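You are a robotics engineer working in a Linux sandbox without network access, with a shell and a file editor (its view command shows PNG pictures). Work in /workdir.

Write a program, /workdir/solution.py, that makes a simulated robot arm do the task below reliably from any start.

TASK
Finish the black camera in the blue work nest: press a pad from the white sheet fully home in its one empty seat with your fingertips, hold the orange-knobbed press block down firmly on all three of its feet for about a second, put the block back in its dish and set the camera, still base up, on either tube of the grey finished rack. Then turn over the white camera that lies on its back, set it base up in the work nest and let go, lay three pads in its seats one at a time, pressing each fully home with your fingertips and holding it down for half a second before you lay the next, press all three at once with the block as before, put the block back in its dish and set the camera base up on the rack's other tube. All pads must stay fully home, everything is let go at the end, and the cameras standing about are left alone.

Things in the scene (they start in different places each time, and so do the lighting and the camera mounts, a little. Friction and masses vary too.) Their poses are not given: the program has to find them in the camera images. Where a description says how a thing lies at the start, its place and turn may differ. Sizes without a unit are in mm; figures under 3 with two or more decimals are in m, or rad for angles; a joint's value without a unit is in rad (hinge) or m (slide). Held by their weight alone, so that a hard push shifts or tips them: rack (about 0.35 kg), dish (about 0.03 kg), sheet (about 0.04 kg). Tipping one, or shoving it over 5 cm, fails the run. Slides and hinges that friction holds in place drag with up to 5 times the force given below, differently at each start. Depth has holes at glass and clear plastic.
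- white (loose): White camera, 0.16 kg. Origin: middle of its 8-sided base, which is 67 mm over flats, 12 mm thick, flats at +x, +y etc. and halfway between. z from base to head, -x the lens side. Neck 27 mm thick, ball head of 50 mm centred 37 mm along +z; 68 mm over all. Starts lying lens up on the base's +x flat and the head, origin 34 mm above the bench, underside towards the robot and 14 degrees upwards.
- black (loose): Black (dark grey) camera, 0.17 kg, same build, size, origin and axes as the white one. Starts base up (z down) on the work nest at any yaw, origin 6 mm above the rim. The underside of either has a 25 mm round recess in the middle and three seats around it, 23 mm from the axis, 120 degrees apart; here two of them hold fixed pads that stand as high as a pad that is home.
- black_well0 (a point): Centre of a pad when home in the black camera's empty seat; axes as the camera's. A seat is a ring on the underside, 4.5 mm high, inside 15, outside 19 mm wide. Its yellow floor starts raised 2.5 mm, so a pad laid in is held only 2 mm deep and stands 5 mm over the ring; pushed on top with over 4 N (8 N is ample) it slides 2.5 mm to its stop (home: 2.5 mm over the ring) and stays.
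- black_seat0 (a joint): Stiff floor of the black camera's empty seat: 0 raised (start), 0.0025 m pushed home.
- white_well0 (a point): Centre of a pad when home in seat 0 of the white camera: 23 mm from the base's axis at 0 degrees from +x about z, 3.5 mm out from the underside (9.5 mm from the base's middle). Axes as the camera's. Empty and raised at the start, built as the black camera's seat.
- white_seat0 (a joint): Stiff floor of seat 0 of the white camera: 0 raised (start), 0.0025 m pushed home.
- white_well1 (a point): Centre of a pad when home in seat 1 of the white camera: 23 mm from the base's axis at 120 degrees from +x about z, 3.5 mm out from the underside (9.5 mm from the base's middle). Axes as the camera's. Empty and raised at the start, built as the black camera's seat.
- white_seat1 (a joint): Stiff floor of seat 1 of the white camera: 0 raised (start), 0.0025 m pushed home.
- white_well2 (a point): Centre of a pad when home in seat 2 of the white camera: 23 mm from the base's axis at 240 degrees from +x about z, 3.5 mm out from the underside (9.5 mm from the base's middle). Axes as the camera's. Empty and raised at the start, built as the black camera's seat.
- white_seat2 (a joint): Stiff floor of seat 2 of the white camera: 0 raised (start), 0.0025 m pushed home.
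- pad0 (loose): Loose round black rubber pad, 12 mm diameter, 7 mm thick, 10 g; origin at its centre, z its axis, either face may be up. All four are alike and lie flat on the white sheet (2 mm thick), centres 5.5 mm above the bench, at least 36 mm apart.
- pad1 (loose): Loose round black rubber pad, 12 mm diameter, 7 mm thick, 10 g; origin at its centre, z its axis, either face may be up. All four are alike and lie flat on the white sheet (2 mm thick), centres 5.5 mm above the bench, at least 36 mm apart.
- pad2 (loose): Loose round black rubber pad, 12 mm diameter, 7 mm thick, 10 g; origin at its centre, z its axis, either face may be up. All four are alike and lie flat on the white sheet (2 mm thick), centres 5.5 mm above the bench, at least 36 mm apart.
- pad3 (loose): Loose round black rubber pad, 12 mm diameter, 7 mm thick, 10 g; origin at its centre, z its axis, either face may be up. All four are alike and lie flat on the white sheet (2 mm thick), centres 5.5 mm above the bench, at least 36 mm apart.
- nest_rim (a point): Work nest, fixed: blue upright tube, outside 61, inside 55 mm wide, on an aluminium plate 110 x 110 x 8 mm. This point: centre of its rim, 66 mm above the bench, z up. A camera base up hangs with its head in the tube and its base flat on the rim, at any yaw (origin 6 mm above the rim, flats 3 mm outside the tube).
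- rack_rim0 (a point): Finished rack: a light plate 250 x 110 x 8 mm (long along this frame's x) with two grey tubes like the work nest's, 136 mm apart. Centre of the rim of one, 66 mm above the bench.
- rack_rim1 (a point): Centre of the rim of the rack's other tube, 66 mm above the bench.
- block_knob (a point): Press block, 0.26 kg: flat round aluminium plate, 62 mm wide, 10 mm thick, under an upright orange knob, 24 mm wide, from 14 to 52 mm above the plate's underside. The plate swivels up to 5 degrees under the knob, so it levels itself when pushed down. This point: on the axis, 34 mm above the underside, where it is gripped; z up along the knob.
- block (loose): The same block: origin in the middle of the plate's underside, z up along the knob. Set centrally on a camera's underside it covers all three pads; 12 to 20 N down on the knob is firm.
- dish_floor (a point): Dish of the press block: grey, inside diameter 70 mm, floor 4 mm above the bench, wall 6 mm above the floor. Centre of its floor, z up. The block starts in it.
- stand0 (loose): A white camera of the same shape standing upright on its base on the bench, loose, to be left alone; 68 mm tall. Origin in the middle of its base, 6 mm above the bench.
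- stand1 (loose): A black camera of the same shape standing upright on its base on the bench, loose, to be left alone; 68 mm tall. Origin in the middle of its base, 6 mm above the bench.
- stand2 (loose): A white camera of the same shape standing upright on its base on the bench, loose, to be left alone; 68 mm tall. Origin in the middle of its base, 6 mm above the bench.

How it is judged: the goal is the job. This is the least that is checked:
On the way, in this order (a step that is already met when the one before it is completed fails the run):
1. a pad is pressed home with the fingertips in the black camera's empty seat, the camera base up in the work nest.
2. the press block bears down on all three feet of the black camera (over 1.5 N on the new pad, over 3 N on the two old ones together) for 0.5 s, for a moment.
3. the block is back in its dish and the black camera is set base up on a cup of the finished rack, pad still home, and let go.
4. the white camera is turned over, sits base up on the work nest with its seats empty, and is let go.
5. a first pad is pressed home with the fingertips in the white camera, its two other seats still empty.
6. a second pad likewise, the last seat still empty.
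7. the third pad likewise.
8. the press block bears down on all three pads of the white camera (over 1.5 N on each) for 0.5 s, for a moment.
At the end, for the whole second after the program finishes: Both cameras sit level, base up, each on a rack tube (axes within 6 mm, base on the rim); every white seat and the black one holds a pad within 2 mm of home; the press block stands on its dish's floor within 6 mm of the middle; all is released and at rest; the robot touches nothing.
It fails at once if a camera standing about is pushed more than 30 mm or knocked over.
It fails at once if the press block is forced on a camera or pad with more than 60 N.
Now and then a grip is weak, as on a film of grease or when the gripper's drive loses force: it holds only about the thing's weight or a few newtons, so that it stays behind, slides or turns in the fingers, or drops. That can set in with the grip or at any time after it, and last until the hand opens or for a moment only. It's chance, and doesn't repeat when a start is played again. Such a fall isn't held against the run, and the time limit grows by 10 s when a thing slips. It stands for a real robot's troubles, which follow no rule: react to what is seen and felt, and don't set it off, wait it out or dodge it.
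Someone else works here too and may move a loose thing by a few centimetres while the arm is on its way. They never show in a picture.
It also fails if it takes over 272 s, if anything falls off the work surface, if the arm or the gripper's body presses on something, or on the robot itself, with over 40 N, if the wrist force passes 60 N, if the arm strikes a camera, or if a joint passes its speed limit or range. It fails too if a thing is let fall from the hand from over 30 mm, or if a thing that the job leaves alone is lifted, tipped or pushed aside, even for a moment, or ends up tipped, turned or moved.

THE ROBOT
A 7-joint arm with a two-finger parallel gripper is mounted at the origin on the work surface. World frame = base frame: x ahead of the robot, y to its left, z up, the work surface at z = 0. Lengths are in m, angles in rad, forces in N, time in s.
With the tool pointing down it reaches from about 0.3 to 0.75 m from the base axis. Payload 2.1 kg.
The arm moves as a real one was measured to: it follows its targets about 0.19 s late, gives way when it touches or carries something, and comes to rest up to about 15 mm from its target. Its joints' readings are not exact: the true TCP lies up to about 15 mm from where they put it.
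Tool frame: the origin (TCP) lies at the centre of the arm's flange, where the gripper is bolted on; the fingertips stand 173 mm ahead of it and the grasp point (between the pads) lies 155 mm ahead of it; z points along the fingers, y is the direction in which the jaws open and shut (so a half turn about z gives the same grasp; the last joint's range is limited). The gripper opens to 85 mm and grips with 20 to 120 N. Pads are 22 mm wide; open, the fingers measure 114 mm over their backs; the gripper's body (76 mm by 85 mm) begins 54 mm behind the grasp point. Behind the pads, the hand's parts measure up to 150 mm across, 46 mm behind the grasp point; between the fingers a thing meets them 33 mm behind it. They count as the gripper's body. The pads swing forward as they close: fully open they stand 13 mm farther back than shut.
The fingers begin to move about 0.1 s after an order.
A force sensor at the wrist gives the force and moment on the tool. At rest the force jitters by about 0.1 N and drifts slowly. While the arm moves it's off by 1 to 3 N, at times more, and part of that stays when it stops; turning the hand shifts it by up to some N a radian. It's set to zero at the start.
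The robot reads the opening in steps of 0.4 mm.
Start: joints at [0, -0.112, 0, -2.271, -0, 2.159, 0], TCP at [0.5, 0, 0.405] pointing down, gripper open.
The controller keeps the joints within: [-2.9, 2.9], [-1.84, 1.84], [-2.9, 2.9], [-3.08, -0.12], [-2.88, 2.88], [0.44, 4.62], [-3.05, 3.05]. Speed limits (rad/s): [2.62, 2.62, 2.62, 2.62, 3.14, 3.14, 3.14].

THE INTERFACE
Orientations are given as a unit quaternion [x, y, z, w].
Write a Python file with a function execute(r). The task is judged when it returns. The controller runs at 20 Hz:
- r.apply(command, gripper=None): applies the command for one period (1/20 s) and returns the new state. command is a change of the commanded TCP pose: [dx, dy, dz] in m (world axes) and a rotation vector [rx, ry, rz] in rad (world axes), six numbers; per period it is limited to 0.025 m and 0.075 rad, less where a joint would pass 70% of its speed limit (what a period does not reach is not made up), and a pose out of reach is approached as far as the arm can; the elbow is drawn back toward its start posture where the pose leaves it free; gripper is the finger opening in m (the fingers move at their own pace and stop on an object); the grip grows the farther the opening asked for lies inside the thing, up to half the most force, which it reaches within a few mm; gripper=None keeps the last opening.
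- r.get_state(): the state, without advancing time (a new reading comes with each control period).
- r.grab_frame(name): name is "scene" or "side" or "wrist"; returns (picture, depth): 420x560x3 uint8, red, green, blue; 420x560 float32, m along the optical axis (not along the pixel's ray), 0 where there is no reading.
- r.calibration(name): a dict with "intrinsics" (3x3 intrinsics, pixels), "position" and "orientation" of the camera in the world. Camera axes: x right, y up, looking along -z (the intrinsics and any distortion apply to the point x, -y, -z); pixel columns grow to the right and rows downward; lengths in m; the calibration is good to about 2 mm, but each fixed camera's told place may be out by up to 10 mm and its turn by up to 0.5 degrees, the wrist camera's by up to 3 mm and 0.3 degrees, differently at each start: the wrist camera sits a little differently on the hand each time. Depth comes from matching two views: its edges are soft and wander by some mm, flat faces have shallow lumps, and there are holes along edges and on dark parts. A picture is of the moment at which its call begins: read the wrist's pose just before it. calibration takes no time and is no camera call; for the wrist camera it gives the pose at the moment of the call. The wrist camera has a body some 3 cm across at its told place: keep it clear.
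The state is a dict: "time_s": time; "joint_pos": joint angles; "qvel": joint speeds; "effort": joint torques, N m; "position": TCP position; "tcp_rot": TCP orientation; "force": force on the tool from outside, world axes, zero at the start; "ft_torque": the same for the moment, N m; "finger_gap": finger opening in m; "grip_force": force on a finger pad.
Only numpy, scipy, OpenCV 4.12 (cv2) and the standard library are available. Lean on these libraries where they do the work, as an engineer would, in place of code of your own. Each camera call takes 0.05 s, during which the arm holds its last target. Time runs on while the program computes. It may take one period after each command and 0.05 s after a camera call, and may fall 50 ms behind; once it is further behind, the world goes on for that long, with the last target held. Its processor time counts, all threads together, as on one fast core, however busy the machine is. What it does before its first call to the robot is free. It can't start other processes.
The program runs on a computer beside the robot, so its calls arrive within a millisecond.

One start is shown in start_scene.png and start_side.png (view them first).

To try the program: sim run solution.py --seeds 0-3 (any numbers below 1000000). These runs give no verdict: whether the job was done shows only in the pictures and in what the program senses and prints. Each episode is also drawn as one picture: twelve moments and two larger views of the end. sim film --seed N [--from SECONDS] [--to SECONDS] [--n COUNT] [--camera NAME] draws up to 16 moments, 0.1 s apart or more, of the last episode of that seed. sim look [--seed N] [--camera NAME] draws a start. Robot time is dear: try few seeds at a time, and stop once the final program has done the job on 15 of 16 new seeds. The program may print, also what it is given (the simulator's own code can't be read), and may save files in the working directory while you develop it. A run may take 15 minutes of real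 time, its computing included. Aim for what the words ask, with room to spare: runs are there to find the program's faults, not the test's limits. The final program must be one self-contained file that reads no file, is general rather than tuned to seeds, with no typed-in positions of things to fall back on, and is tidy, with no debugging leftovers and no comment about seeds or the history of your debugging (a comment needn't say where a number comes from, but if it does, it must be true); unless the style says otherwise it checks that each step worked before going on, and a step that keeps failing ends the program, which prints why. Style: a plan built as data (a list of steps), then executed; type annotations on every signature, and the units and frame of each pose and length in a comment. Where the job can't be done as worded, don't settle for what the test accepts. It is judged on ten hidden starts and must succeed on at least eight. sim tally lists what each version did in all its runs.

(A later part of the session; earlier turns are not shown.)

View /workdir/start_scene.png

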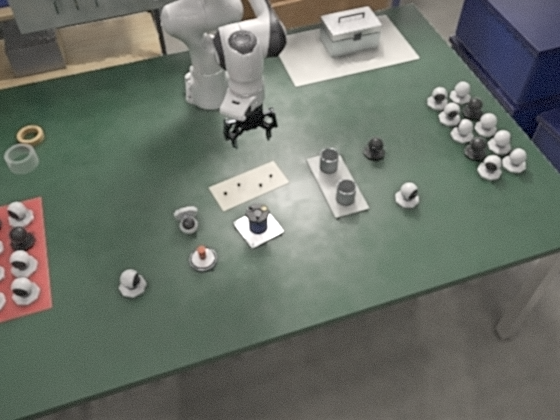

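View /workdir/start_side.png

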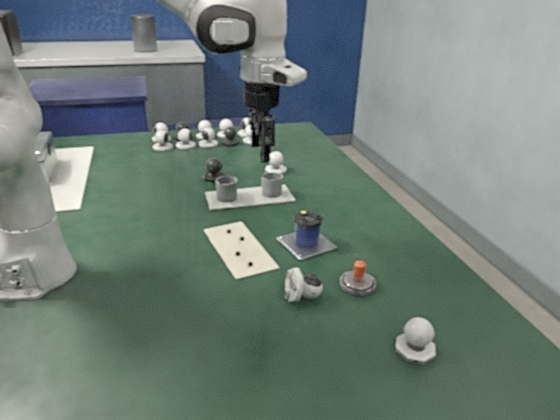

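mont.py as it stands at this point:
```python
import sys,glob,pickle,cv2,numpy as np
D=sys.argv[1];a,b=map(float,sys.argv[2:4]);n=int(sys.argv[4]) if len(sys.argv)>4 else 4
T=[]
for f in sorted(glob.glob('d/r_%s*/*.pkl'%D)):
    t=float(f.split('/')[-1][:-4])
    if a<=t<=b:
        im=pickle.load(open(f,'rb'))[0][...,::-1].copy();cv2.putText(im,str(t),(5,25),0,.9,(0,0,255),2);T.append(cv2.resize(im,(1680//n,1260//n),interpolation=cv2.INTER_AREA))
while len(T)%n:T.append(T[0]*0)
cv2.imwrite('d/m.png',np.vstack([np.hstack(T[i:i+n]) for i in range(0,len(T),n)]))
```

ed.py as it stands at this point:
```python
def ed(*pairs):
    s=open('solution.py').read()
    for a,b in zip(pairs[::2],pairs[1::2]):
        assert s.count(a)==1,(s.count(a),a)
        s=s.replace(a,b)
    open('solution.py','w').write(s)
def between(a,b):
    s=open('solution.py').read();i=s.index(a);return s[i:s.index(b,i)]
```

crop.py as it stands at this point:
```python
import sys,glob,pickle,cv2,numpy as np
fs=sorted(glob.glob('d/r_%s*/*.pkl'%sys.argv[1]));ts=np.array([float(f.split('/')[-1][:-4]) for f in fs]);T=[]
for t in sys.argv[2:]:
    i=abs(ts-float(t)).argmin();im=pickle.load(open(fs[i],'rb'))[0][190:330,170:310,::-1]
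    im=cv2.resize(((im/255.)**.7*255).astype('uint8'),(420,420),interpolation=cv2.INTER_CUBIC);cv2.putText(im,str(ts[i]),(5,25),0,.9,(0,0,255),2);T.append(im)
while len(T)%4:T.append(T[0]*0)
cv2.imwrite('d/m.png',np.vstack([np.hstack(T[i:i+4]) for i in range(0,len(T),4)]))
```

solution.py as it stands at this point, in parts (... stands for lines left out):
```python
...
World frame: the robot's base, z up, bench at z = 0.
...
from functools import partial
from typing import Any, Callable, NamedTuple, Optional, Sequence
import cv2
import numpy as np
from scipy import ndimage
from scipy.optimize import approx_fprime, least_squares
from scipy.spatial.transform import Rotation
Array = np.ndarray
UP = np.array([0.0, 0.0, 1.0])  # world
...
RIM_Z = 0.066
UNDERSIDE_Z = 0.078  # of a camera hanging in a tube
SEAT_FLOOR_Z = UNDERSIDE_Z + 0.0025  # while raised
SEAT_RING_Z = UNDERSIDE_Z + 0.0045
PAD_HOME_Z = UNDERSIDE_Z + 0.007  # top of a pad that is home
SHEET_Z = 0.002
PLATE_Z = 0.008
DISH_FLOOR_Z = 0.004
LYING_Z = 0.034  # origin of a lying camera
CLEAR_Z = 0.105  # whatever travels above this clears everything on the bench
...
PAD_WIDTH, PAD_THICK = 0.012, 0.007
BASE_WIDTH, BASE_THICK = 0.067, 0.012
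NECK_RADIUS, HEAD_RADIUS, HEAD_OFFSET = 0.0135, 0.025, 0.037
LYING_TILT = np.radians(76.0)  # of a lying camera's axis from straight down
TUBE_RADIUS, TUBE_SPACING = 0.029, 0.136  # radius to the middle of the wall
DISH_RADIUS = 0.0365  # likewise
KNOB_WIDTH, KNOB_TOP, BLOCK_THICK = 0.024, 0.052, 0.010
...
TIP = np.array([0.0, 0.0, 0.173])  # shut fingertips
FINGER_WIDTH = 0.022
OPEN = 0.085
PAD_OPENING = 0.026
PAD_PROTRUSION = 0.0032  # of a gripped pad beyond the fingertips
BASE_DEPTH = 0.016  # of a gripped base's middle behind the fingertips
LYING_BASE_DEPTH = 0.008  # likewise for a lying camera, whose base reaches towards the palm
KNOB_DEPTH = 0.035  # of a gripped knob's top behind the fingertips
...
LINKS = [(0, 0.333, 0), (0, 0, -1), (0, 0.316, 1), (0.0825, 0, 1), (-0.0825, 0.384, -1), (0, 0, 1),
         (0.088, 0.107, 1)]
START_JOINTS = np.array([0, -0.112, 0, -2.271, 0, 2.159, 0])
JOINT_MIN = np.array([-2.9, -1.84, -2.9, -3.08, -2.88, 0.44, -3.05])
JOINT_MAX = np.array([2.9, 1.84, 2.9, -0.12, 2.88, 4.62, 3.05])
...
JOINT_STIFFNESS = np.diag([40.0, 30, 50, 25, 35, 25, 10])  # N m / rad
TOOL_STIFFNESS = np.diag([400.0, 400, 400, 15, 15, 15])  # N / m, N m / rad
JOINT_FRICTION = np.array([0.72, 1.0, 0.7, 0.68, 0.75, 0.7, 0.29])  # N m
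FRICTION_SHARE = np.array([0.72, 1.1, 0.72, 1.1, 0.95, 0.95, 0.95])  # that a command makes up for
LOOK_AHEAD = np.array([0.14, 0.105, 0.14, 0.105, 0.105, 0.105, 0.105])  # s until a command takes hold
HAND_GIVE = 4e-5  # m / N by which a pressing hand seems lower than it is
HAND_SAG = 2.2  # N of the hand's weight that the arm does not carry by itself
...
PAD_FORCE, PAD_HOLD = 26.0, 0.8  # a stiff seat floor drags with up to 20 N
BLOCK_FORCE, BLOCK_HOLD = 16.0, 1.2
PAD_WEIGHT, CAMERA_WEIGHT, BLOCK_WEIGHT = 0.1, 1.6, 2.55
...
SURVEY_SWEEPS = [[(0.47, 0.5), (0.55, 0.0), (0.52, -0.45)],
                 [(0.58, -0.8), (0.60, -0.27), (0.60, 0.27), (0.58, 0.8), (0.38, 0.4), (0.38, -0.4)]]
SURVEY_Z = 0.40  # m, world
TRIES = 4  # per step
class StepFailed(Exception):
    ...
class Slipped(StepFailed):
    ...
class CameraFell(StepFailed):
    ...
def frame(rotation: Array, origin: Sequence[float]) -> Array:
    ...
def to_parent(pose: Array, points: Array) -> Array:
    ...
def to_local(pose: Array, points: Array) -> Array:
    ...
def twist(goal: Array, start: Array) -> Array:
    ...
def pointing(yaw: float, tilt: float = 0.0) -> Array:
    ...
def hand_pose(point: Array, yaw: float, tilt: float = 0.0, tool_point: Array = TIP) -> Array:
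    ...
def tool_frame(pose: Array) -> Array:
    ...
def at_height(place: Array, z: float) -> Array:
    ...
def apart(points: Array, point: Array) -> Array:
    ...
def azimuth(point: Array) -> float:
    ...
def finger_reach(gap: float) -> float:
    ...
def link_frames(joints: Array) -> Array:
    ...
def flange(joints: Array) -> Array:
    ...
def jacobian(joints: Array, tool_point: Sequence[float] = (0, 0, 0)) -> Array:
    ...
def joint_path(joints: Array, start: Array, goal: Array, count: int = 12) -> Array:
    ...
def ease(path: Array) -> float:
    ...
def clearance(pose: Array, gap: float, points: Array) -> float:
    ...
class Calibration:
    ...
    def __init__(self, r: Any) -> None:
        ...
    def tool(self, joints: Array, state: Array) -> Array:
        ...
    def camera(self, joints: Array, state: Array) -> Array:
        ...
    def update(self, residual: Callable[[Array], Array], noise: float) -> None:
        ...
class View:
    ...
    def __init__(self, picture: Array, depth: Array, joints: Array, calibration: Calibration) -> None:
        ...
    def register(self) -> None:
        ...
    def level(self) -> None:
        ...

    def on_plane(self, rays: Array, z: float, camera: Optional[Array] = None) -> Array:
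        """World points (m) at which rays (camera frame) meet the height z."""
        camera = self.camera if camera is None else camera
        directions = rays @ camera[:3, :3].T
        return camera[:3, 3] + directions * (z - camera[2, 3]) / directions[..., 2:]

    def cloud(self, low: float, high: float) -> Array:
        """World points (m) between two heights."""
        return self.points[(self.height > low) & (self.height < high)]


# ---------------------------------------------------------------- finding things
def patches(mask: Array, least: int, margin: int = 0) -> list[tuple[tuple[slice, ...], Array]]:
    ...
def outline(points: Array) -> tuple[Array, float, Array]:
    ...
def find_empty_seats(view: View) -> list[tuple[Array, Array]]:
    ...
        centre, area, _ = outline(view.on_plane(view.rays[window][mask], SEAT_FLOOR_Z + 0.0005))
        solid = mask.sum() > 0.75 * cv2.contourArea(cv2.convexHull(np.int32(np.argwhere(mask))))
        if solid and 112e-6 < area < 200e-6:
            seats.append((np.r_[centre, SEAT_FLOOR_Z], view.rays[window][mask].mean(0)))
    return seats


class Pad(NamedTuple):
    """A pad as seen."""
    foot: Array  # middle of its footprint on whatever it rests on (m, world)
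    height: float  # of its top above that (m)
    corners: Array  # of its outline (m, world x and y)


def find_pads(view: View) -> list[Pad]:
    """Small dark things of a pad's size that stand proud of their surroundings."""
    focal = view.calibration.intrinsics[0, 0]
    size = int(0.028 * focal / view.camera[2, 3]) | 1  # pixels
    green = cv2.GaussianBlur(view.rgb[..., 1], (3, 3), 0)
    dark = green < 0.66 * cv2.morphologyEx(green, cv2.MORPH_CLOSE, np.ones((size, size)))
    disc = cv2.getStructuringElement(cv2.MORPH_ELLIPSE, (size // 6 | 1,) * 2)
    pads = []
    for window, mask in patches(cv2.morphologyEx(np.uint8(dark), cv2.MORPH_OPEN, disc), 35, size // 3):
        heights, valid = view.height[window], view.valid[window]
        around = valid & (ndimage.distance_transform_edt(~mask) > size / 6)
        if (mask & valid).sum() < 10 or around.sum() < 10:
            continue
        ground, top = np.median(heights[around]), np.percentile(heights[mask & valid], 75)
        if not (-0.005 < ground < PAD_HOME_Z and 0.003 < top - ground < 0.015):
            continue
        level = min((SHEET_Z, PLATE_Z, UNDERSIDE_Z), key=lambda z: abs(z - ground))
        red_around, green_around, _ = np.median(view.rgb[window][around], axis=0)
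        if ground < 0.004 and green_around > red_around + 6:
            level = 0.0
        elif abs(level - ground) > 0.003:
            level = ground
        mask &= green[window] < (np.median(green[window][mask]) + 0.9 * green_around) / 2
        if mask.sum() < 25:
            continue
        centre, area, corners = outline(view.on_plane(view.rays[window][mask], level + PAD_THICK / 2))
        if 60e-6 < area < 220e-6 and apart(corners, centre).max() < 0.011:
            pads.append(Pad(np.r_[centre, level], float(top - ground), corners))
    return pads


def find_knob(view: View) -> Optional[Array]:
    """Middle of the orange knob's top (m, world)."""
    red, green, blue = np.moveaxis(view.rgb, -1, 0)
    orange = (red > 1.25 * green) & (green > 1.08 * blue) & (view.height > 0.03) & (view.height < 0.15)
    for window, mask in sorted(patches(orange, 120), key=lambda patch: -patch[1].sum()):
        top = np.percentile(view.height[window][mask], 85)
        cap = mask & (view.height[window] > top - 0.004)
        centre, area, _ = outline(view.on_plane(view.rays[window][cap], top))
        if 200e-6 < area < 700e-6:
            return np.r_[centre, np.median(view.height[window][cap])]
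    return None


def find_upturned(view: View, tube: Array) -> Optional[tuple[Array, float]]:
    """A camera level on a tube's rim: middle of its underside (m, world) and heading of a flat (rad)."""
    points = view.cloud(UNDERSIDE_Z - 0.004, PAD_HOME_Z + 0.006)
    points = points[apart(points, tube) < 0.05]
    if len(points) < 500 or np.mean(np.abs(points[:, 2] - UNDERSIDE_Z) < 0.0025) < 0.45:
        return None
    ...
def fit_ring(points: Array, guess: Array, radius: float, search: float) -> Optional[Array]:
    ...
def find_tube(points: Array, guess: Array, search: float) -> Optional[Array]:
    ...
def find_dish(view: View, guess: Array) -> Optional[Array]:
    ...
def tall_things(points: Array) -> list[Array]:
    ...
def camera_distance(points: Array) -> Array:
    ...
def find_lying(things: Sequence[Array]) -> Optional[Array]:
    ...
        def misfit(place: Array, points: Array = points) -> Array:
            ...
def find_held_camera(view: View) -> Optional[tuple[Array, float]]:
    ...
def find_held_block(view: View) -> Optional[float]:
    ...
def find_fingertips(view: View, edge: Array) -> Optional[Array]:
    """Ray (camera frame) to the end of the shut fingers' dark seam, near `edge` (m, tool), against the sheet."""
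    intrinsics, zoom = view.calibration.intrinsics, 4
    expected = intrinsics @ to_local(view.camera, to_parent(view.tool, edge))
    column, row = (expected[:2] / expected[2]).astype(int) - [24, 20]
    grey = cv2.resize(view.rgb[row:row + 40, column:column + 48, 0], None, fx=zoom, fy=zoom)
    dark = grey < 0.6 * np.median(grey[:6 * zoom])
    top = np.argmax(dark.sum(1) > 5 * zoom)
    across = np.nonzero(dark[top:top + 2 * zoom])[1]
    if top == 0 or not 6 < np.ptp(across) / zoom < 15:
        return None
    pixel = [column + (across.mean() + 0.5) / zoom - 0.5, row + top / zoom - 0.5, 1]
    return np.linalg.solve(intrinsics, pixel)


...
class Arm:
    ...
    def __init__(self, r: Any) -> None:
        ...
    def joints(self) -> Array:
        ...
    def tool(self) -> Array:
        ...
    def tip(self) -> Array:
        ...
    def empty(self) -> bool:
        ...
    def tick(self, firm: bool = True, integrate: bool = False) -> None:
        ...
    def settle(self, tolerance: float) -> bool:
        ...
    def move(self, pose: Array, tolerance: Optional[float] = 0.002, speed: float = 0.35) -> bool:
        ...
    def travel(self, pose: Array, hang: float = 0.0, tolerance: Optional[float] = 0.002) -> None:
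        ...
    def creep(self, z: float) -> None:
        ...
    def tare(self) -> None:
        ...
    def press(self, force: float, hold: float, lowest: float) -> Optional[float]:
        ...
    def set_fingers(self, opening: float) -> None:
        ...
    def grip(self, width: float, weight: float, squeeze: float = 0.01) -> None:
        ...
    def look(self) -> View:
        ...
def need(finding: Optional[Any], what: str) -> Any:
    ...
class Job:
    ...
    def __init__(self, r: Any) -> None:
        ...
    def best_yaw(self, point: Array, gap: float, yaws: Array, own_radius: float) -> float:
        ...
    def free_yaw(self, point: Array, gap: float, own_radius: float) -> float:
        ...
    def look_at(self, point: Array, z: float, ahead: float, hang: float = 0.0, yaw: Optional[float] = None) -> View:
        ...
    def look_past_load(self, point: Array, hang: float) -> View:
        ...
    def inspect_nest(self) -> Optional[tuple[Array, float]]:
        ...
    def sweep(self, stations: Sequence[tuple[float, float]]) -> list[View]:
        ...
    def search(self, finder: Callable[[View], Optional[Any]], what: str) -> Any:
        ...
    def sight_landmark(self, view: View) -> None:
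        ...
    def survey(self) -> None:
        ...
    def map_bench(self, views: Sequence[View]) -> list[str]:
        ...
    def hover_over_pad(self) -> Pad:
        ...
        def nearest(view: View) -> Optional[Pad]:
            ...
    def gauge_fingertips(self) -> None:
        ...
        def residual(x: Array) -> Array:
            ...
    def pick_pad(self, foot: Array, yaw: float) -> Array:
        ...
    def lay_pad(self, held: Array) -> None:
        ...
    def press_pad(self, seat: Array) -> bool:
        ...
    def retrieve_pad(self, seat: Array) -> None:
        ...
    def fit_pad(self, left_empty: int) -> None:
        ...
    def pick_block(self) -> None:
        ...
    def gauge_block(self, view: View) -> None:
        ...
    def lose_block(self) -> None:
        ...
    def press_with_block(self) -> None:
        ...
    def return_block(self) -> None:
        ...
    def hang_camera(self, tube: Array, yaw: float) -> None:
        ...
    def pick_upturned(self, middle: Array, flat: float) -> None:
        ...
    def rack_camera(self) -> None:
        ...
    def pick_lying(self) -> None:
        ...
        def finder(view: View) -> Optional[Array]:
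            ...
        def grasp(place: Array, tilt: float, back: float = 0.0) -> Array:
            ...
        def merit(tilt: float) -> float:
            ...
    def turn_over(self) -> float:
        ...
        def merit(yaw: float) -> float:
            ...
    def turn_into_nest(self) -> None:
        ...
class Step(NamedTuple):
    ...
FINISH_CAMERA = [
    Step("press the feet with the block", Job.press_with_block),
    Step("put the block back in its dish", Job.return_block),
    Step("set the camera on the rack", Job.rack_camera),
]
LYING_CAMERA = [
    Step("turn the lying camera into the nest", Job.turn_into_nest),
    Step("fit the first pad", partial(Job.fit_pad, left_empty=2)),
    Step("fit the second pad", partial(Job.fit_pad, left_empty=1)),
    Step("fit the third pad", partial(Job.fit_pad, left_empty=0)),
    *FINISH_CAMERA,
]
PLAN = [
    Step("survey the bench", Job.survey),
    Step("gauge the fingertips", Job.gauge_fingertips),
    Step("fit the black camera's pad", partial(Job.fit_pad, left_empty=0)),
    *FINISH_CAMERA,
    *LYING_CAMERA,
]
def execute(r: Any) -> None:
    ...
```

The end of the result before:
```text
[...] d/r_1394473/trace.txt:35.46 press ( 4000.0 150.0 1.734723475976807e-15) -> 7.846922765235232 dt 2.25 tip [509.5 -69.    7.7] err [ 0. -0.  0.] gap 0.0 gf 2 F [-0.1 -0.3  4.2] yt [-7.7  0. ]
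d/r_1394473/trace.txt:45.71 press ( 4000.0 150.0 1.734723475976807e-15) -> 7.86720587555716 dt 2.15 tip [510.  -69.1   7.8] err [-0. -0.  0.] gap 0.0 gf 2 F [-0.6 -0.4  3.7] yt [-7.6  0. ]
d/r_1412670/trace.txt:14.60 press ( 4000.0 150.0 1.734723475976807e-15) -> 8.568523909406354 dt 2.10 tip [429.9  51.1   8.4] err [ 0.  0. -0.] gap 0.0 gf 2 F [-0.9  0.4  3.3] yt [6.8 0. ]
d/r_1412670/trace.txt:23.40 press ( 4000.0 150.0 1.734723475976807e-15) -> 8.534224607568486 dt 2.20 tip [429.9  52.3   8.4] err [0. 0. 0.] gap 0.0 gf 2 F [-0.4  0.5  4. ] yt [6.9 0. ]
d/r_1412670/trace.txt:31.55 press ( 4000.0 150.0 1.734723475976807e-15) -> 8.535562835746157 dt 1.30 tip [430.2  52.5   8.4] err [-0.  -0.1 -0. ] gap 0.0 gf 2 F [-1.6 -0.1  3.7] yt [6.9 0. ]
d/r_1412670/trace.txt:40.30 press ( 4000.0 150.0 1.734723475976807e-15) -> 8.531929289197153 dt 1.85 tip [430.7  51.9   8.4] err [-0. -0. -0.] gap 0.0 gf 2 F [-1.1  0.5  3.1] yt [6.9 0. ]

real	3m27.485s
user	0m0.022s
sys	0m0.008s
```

```bash
cd /workdir; awk '$1>8&&$1<18' d/r_1396038/trace.txt | cut -c1-250; grep find_finger d/r_141*/trace.txt d/r_1394*/trace.txt | head -8; python3 crop.py 1412 14.65 23.4 31.6 40.4; cp d/m.png d/a.png; python3 crop.py 1394 14.8 25 35.5 45.8; cp d/m.png d/b.png; python3 mont.py 1396 9 17.6; python3 -c "
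import cv2,numpy as np
cv2.imwrite('d/m.png',np.vstack([cv2.imread('d/%s.png'%x) for x in 'abm']))"
```

View /workdir/d/m.png

View /workdir/pics/film_14_1.png

```text
8.01 settle ( 2.0) -> True dt 0.55 tip [654.7  -0.1 149.8] err [ 0.3 -0.7 -0.2] gap 84.8 gf 0 F [-0.1 -0.4 -0.6] yt [0.1 0. ]
8.06 look [  0.    2.2   3.7  -7.8  33.1  -1.9 -17.5  -0.2  -1.    0.7   0.2   1.7  -0.2   1.9]
8.06 find_empty_seats () -> (([623.6 -18.   80.5] [-153.6  -91.4 1000. ])) dt 0.00 
8.26 settle ( 2.0) -> True dt 0.10 tip [654.8   1.  149.3] err [ 0.4  0.4 -0.7] gap 84.8 gf 0 F [-0.5 -0.2 -0.3] yt [0.1 0. ]
8.31 look [  0.    2.3   3.7  -8.   33.3  -1.8 -18.4   0.1  -1.    0.7   0.1   1.6  -0.3   1.8]
8.31 find_empty_seats () -> (([623.5 -17.8  80.5] [-153.7  -91.7 1000. ])) dt 0.00 
8.31 find_upturned ( [634.4   0.6  66. ]) -> ([634.1   2.3  78. ] 314.1592653589793) dt 0.00 
9.96 settle ( 2.0) -> True dt 0.35 tip [459.9  -0.2 105.1] err [ 1.5 -0.2  0.1] gap 84.8 gf 0 F [-0.  -0.  -0.5] yt [-0.  0.]
10.01 look [  0.    2.5   3.6  -8.4  33.2  -1.1 -18.5   0.   -0.9   0.4   0.1   1.6  -0.2   1.9]
10.01 find_pads () -> (([439.3  60.    2. ] 6.680457167635323 ..) ([457.5   1.    2. ] 6.862265718642583 ..) ([478.9 104.1   2. ] 6.828414245341009 ..) ([478.7 153.5   2. ] 6.807840603709342 ..)) dt 0.00 
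11.31 settle ( 2.0) -> True dt 0.55 tip [467.6   0.7  32. ] err [ 0.2 -0.3 -0. ] gap 25.9 gf 0 F [-0.2 -0.4 -0.9] yt [0.1 0. ]
11.36 look [  0.    2.5   3.7  -8.2  33.2  -1.2 -18.5   0.   -1.    0.4   0.1   1.7  -0.2   1.9]
11.36 find_pads () -> (([439.1  60.    2. ] 6.981717615692426 ..) ([478.7 103.7   2. ] 6.879273736825523 ..)) dt 0.00 
12.36 settle ( 12.0) -> True dt 0.25 tip [471.3   0.8 107.8] err [ 3.9 -0.3  2.8] gap 25.9 gf 0 F [-0.  -0.1 -0.2] yt [0.1 0. ]
13.16 settle ( 12.0) -> True dt 0.15 tip [449.4  60.1 104.9] err [ 0.4 -1.2 -0.1] gap 25.9 gf 0 F [-1.1  0.6 -0.6] yt [7.8 0. ]
14.36 settle ( 2.0) -> True dt 0.50 tip [449.3  61.6  31.9] err [ 0.2  0.2 -0.1] gap 25.9 gf 0 F [-0.5 -0.2 -0.8] yt [7.8 0. ]
14.41 look [  0.    2.5   3.7  -8.3  33.1  -1.2 -18.4   0.   -1.    0.4   0.1   1.8  -0.2   1.9]
14.41 find_pads () -> (([457.4   1.4   2. ] 6.722674970144907 ..) ([478.5 153.4   2. ] 6.579680962871231 ..)) dt 0.00 
15.41 settle ( 12.0) -> True dt 0.25 tip [452.9  61.3 107.9] err [ 3.9 -0.   2.9] gap 25.9 gf 0 F [-0.2 -0.2 -0.3] yt [7.8 0. ]
16.26 settle ( 12.0) -> True dt 0.20 tip [467.8   1.5 104.9] err [ 0.4  0.1 -0.1] gap 25.9 gf 0 F [-0.1 -0.2  0.3] yt [0.2 0. ]
17.46 settle ( 2.0) -> True dt 0.50 tip [467.5   0.9  31.9] err [ 0.2 -0.5 -0.1] gap 25.9 gf 0 F [-0.5 -0.1 -0.6] yt [0.2 0. ]
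17.51 look [  0.    2.5   3.7  -8.2  33.   -1.3 -18.4   0.   -1.    0.4   0.1   1.8  -0.2   1.9]
17.51 find_pads () -> (([439.   59.9   2. ] 6.839004947203062 ..) ([478.6 103.7   2. ] 6.766456281659145 ..)) dt 0.00 
d/r_1412670/trace.txt:14.65 find_fingertips ( [-11.   0. 173.]) -> None dt 0.00 
d/r_1412670/trace.txt:23.45 find_fingertips ( [-11.   0. 173.]) -> None dt 0.00 
d/r_1412670/trace.txt:31.60 find_fingertips ( [-11.   0. 173.]) -> None dt 0.00 
d/r_1412670/trace.txt:40.35 find_fingertips ( [-11.   0. 173.]) -> None dt 0.00 
d/r_1394473/trace.txt:14.81 find_fingertips ( [-11.   0. 173.]) -> None dt 0.00 
d/r_1394473/trace.txt:25.06 find_fingertips ( [-11.   0. 173.]) -> None dt 0.00 
d/r_1394473/trace.txt:35.51 find_fingertips ( [-11.   0. 173.]) -> None dt 0.00 
d/r_1394473/trace.txt:45.76 find_fingertips ( [-11.   0. 173.]) -> None dt 0.00
```

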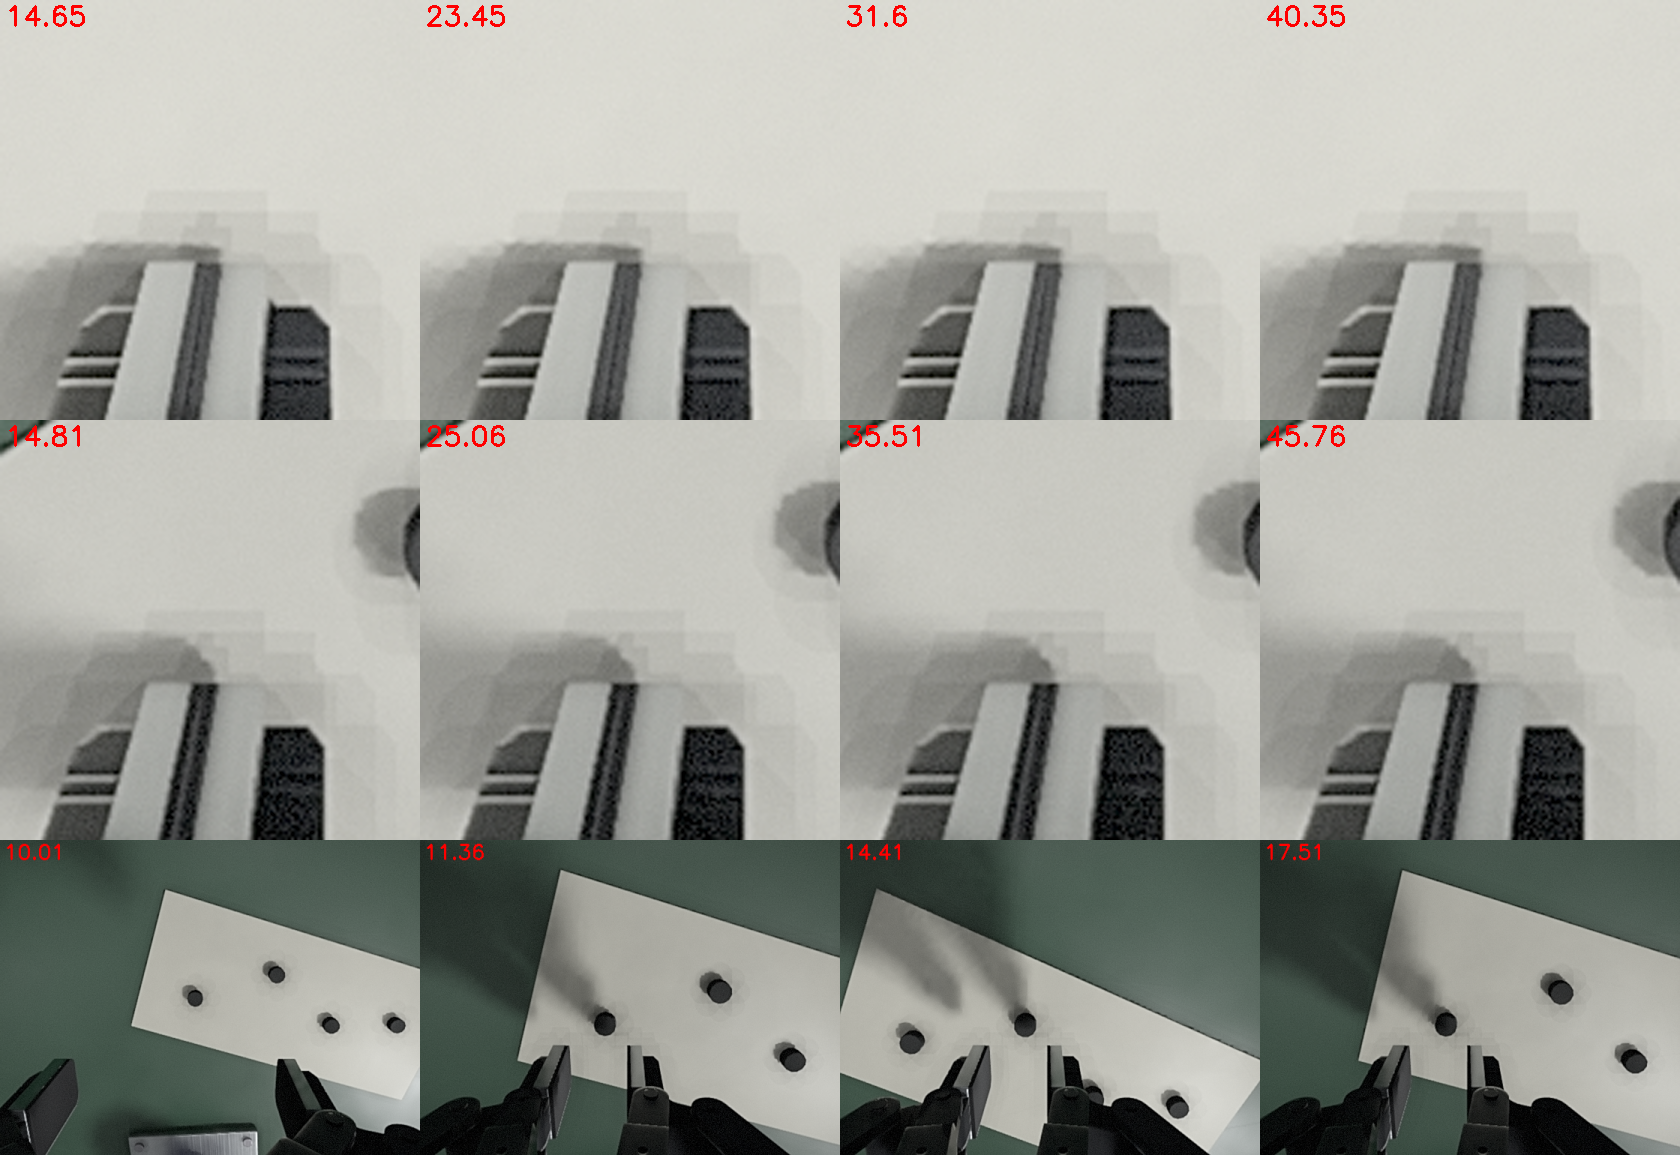

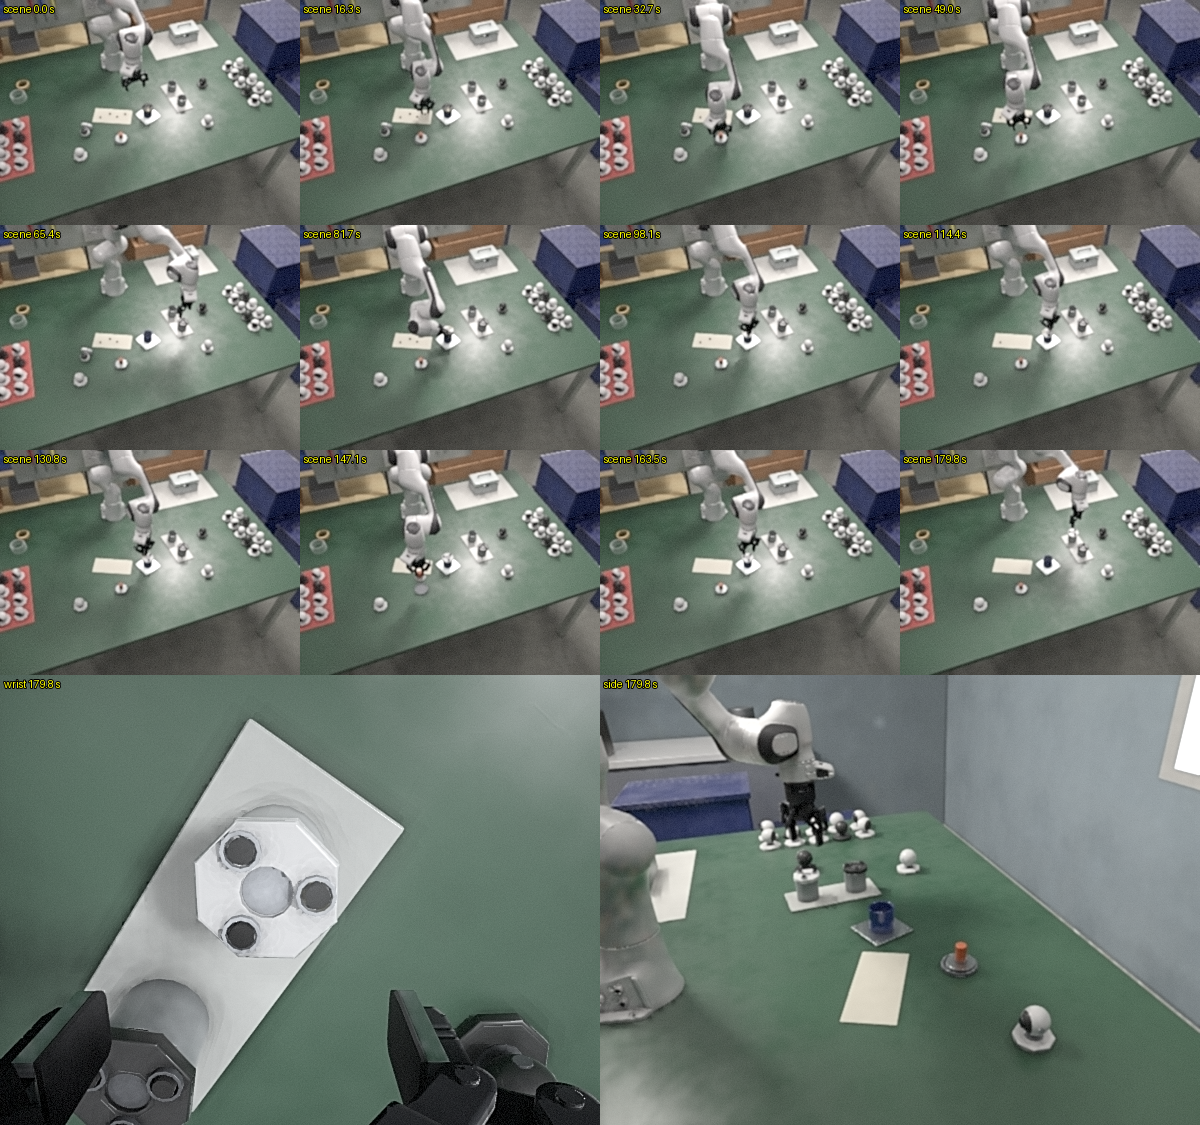

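```bash
cd /workdir; python3 - <<'E'
from ed import *
ed(between('class Pad(','def find_knob'),'''class Pad(NamedTuple):
    """A pad as seen."""
    foot: Array  # middle of its footprint on whatever it rests on (m, world)
    height: float  # of its top above that (m)


def match_pad(view: View, middle: Array) -> Array:
    """A flat pad's middle (m, world), refined by laying its outline on the picture's edges."""
    cell, band = 0.00015, 0.0007  # m
    offsets = np.moveaxis(np.mgrid[-80:81, -80:81], 0, -1) * cell
    shade = np.log(view.brightness(middle + np.dstack([offsets, np.zeros(offsets.shape[:2])])) + 40)
    sight = middle - view.camera[:3, 3]
    smear = sight[:2] / sight[2] * PAD_THICK / 2  # of its two faces, seen aslant
    along = np.clip(offsets @ smear / (smear @ smear + 1e-12), -1, 1)
    outside = np.linalg.norm(offsets - along[..., None] * smear, axis=-1) - PAD_WIDTH / 2
    outer, inner = (outside > 0) & (outside < band), (outside <= 0) & (outside > -band)
    score = cv2.filter2D(shade, -1, np.float32(outer / outer.sum() - inner / inner.sum()))
    score[np.linalg.norm(offsets, axis=-1) > 0.0035] = -np.inf
    return middle + np.r_[offsets.reshape(-1, 2)[score.argmax()], 0]


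def find_pads(view: View) -> list[Pad]:
    """Dark things of a pad's size that stand proud of flat surroundings."""
    size = int(0.024 * view.calibration.intrinsics[0, 0] / view.camera[2, 3]) | 1  # pixels
    height = np.float32(view.height)
    height = np.where(view.valid, height, cv2.morphologyEx(height, cv2.MORPH_CLOSE, np.ones((9, 9))))
    proud = cv2.morphologyEx(height, cv2.MORPH_TOPHAT, np.ones((size, size)))
    pads = []
    for window, mask in patches((proud > 0.004) & (proud < 0.016), size ** 2 // 12, size // 3):
        around = view.valid[window] & (ndimage.distance_transform_edt(~mask) > size / 6)
        if around.sum() < 10:
            continue
        ground, top = np.median(height[window][around]), np.percentile(height[window][mask], 75)
        colour, backdrop = np.median(view.rgb[window][mask], axis=0), np.median(view.rgb[window][around], axis=0)
        if not (-0.005 < ground < PAD_HOME_Z and 0.004 < top - ground < 0.015
                and np.mean(np.abs(height[window][around] - ground) < 0.002) > 0.5
                and colour[1] < max(0.7 * backdrop[1], 100) and np.ptp(colour) < 25):
            continue
        level = min((SHEET_Z, PLATE_Z, UNDERSIDE_Z), key=lambda z: abs(z - ground))
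        if ground < 0.004 and backdrop[1] > backdrop[0] + 4:
            level = 0.0
        elif abs(level - ground) > 0.003:
            level = float(ground)
        centre, area, corners = outline(view.on_plane(view.rays[window][mask], level + PAD_THICK / 2))
        if 45e-6 < area < 320e-6 and apart(corners, centre).max() < 0.012:
            middle = match_pad(view, np.r_[centre, level + PAD_THICK / 2])
            pads.append(Pad(at_height(middle, level), float(top - ground)))
    return pads


''','''    def cloud(self''','''    def pixels(self, points: Array) -> Array:
        """Column and row at which world points (m) appear."""
        image = to_local(self.camera, points) @ self.calibration.intrinsics.T
        return image[..., :2] / image[..., 2:]

    def brightness(self, points: Array) -> Array:
        """The picture's green level at a grid of world points (m)."""
        return cv2.remap(self.rgb[..., 1], np.float32(self.pixels(points)), None, cv2.INTER_LINEAR,
                         borderMode=cv2.BORDER_REPLICATE)

    def cloud(self''',
between('    intrinsics, zoom = view','\n\n# ------'),'''    zoom = 4
    seam = 9 * zoom  # its width in enlarged pixels
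    column, row = view.pixels(to_parent(view.tool, edge)).astype(int) - [30, 20]
    grey = cv2.resize(view.rgb[row:row + 40, column:column + 60, 0], None, fx=zoom, fy=zoom)
    middle, flank = cv2.blur(grey, (seam - 7, 1)), cv2.blur(grey, (seam // 2 | 1, 1))
    groove = np.minimum(np.roll(flank, seam, 1), np.roll(flank, -seam, 1)) - middle
    groove[:, :seam] = groove[:, -seam:] = 0
    top = np.argmax(groove.max(1) > 0.6 * groove.max())
    if groove.max() < 40 or not 2 * zoom < top < 36 * zoom:
        return None
    centre = groove[top + zoom].argmax()
    top += np.diff(middle[top - 2 * zoom:top + zoom, centre]).argmin() - 2 * zoom + 1
    across = np.arange(centre - seam + zoom, centre + seam - zoom)
    shades = grey[top + zoom, across]
    dark = across[shades < (shades.min() + shades.max()) / 2]
    pixel = [column + (dark.mean() + 0.5) / zoom - 0.5, row + top / zoom - 0.5, 1]
    return np.linalg.solve(view.calibration.intrinsics, pixel)
''')
E
cat > off.py <<'E'
import pickle,glob,time
from solution import *
np.set_printoptions(precision=1,suppress=True,linewidth=220)
def load(f):
    im,d,q,x,M,K=pickle.load(open(f,'rb'));c=Calibration.__new__(Calibration);c.state,c.mount,c.intrinsics=x,M,K;return View(im,d,q,c)
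def views(D,a=0,b=999):
    for f in sorted(glob.glob('d/r_%s*/*.pkl'%D)):
        t=float(f.split('/')[-1][:-4])
        if a<=t<=b: yield t,load(f)
def at(D,t): return min(views(D,t-1,t+1),key=lambda v:abs(v[0]-t))[1]
E
python3 - <<'E'
from off import *
for D,ts in (('1412',(14.65,23.4,31.6,40.4)),('1394',(14.8,25,35.5,45.8)),('137',(13.9,))):
    for t in ts:
        v=at(D,t);r=find_fingertips(v,TIP-[.011,0,0]);print(D,r if r is None else v.calibration.intrinsics@r)
for D,b in (('1396',18),('1412',14),('1394',14),('137',200)):
    for t,v in views(D,0,b):
        t0=time.process_time();P=find_pads(v);print(D,t,round(time.process_time()-t0,3),*[np.r_[p.foot,p.height]*1e3 for p in P if p.foot[2]<.06],sum(p.foot[2]>.06 for p in P))
E
```

```text
1412 [238.9 277.8   1. ]
1412 [239.  277.2   1. ]
1412 [239.1 277.2   1. ]
1412 [239.  277.2   1. ]
1394 [237.9 277.5   1. ]
1394 [237.9 277.8   1. ]
1394 [237.9 277.2   1. ]
1394 [237.9 277.5   1. ]
137 [229.8 276.8   1. ]
1396 0.05 0.028 [444.6  58.7   2.    6.8] [460.7  -1.    2.    6.6] [484.8 101.1   2.    7. ] [486.7 152.3   2.    6.7] 0
1396 2.05 0.04 [440.3  61.1   2.    6.9] [480.3 103.7   2.    6.3] [480.3 153.1   2.    6.2] [451.  415.3   0.    9.3] 1
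1396 3.9 0.033 [444.1  63.8   2.    6.6] [460.    4.3   2.    6.2] [483.  107.1   2.    6.4] [483.5 155.9   2.    5.9] 0
1396 5.5 0.027 [445.8  62.8   2.    6.9] [487.5 105.7   2.    6.3] [462.7   1.4   2.    6.6] 0
1396 8.06 0.011 0
1396 8.31 0.011 0
1396 10.01 0.03 [441.5  62.1   2.    7. ] [459.7   1.9   2.    7. ] [479.8 105.    2.    7. ] [480.3 156.1   2.    7. ] 0
1396 11.36 0.03 [440.6  61.5   2.    7.2] [458.3   2.6   2.    7. ] [479.8 105.1   2.    7.1] 0
1396 14.41 0.03 [441.4  61.6   2.    7.1] [459.6   1.7   2.    6.9] [480.9 155.4   2.    6.8] 0
1396 17.51 0.029 [440.5  61.5   2.    7.1] [458.3   2.6   2.    7.2] [479.7 105.    2.    7.1] 0
1412 0.05 0.029 [438.2  51.6   2.    7. ] [437.5  -3.2   2.    6.9] [471.2 -47.2   2.    6.8] [481.9 -99.6   2.    6.9] 0
1412 2.05 0.027 [431.5   0.6   2.    6. ] [465.3 -42.8   2.    6.6] [431.9  55.    2.    6.8] 0
1412 3.9 0.03 [436.5   2.    2.    6.4] [437.2  56.8   2.    6.7] [471.5 -41.3   2.    6.2] [483.1 -93.8   2.    6.1] 0
1412 5.5 0.03 [439.3  54.4   2.    7.4] [440.    0.3   2.    6. ] [474.8 -44.2   2.    6.3] [485.1 -97.8   2.    6.8] 0
1412 8.05 0.016 1
1412 8.3 0.016 1
1412 9.9 0.024 [434.1  -1.9   2.    6.9] [433.4  52.8   2.    7. ] [469.3 -45.    2.    7. ] 0
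1412 11.25 0.028 [434.1  -1.7   2.    7. ] [433.2  53.    2.    7.2] [468.6 -45.    2.    6.8] 0
1394 0.05 0.029 [465.8  63.2   2.    6.8] [490.   22.9   2.    6.9] [492.6 -41.6   2.    6.6] [515.7 -74.1   2.    6.4] 0
1394 2.05 0.031 [486.7 -40.    2.    6. ] [508.1 -70.1   2.    4.5] [459.2  64.2   2.    5.9] [484.6  24.8   2.    6.2] 0
1394 3.9 0.032 [465.2  67.9   2.    6.6] [488.3  28.1   2.    6.3] [491.4 -36.5   2.    6.7] [515.2 -69.    2.    6.1] 0
1394 5.5 0.029 [468.3  64.4   2.    6.4] [492.8  24.    2.    6.3] [495.8 -40.2   2.    6.8] [517.4 -71.7   2.    6.2] 0
1394 8.01 0.013 0
1394 8.26 0.013 0
1394 10.46 0.033 [459.5  67.8   2.    6.8] [484.   26.9   2.    7.1] [489.4 -37.3   2.    7.1] [511.8 -68.5   2.    6.9] 0
1394 11.86 0.028 [484.   26.9   2.    7. ] [489.3 -37.1   2.    7.2] [511.7 -68.4   2.    7. ] 0
137 0.05 0.026 [ 431.5 -151.2    2.     6.6] [ 468.5 -116.     2.     6.9] [467.3 -63.5   2.    6.9] 0
137 2.05 0.019 [463.2 -61.3   2.    6.4] 0
137 3.9 0.031 [ 432.5 -145.9    2.     6.7] [ 439.9 -208.5    2.     6.8] [467.4 -58.6   2.    6.7] [ 469.1 -110.2    2.     7. ] 0
137 5.5 0.031 [467.9 -61.9   2.    6.3] [ 433.6 -149.1    2.     5.7] [ 470.  -113.5    2.     6.2] [ 440.8 -211.1    2.     6.4] 0
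137 7.92 0.018 [465.4 -61.2   2.    6.9] 0
137 8.18 0.017 [465.3 -59.5   2.    6.8] 0
137 9.68 0.028 [ 431.6 -149.2    2.     6.9] [465.6 -61.    2.    6.9] [ 468.  -113.3    2.     7. ] 0
137 10.97 0.03 [ 431.1 -149.2    2.     7. ] [465.5 -60.9   2.    7. ] [ 467.9 -113.1    2.     7.1] 0
137 13.93 0.013 0
137 15.22 0.029 [ 429.7 -146.4    2.     6.9] [464.1 -58.3   2.    7. ] [ 466.3 -110.4    2.     7.1] 0
137 19.82 0.019 1
137 27.73 0.012 0
137 27.98 0.017 1
137 29.62 0.013 0
137 30.93 0.011 0
137 35.83 0.011 0
137 42.27 0.011 0
137 49.23 0.012 0
137 50.77 0.012 0
137 56.77 0.013 0
137 56.88 0.013 0
137 58.08 0.012 0
137 62.27 0.03 3
137 65.03 0.011 0
137 66.62 0.013 0
137 69.03 0.012 0
137 71.53 0.017 [ 438.7 -206.3    2.     6.9] 0
137 75.38 0.011 0
137 78.72 0.014 0
137 79.67 0.014 0
137 83.78 0.015 0
137 88.42 0.018 [555.3 249.4   0.    6.4] 0
137 89.92 0.032 [ 431.6 -146.1    2.     7.1] [ 438.8 -208.5    2.     7. ] [ 467.4 -110.2    2.     6.8] [584.3  46.5   0.    9.6] 0
137 91.28 0.023 [ 431.3 -146.2    2.     7.1] [ 467.5 -110.2    2.     7.1] 0
137 95.88 0.014 0
137 105.62 0.012 0
137 107.22 0.019 [ 431.5 -146.1    2.     6.9] [ 438.9 -208.4    2.     6.9] 0
137 108.58 0.022 [ 431.5 -146.2    2.     6.9] [ 439.1 -208.3    2.     6.8] 0
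137 113.38 0.015 0
137 122.97 0.012 0
137 124.72 0.015 [ 439.1 -208.3    2.     6.9] 0
137 126.08 0.017 [ 439.  -208.1    2.     6.9] 0
137 130.97 0.013 0
137 140.78 0.012 0
137 141.03 0.012 0
137 142.62 0.012 0
137 143.82 0.011 0
137 148.68 0.011 0
137 155.12 0.011 0
137 162.22 0.012 0
137 163.78 0.011 0
137 169.62 0.014 0
137 169.72 0.015 0
137 171.07 0.014 0
137 175.57 0.02 1
137 178.32 0.013 0
```

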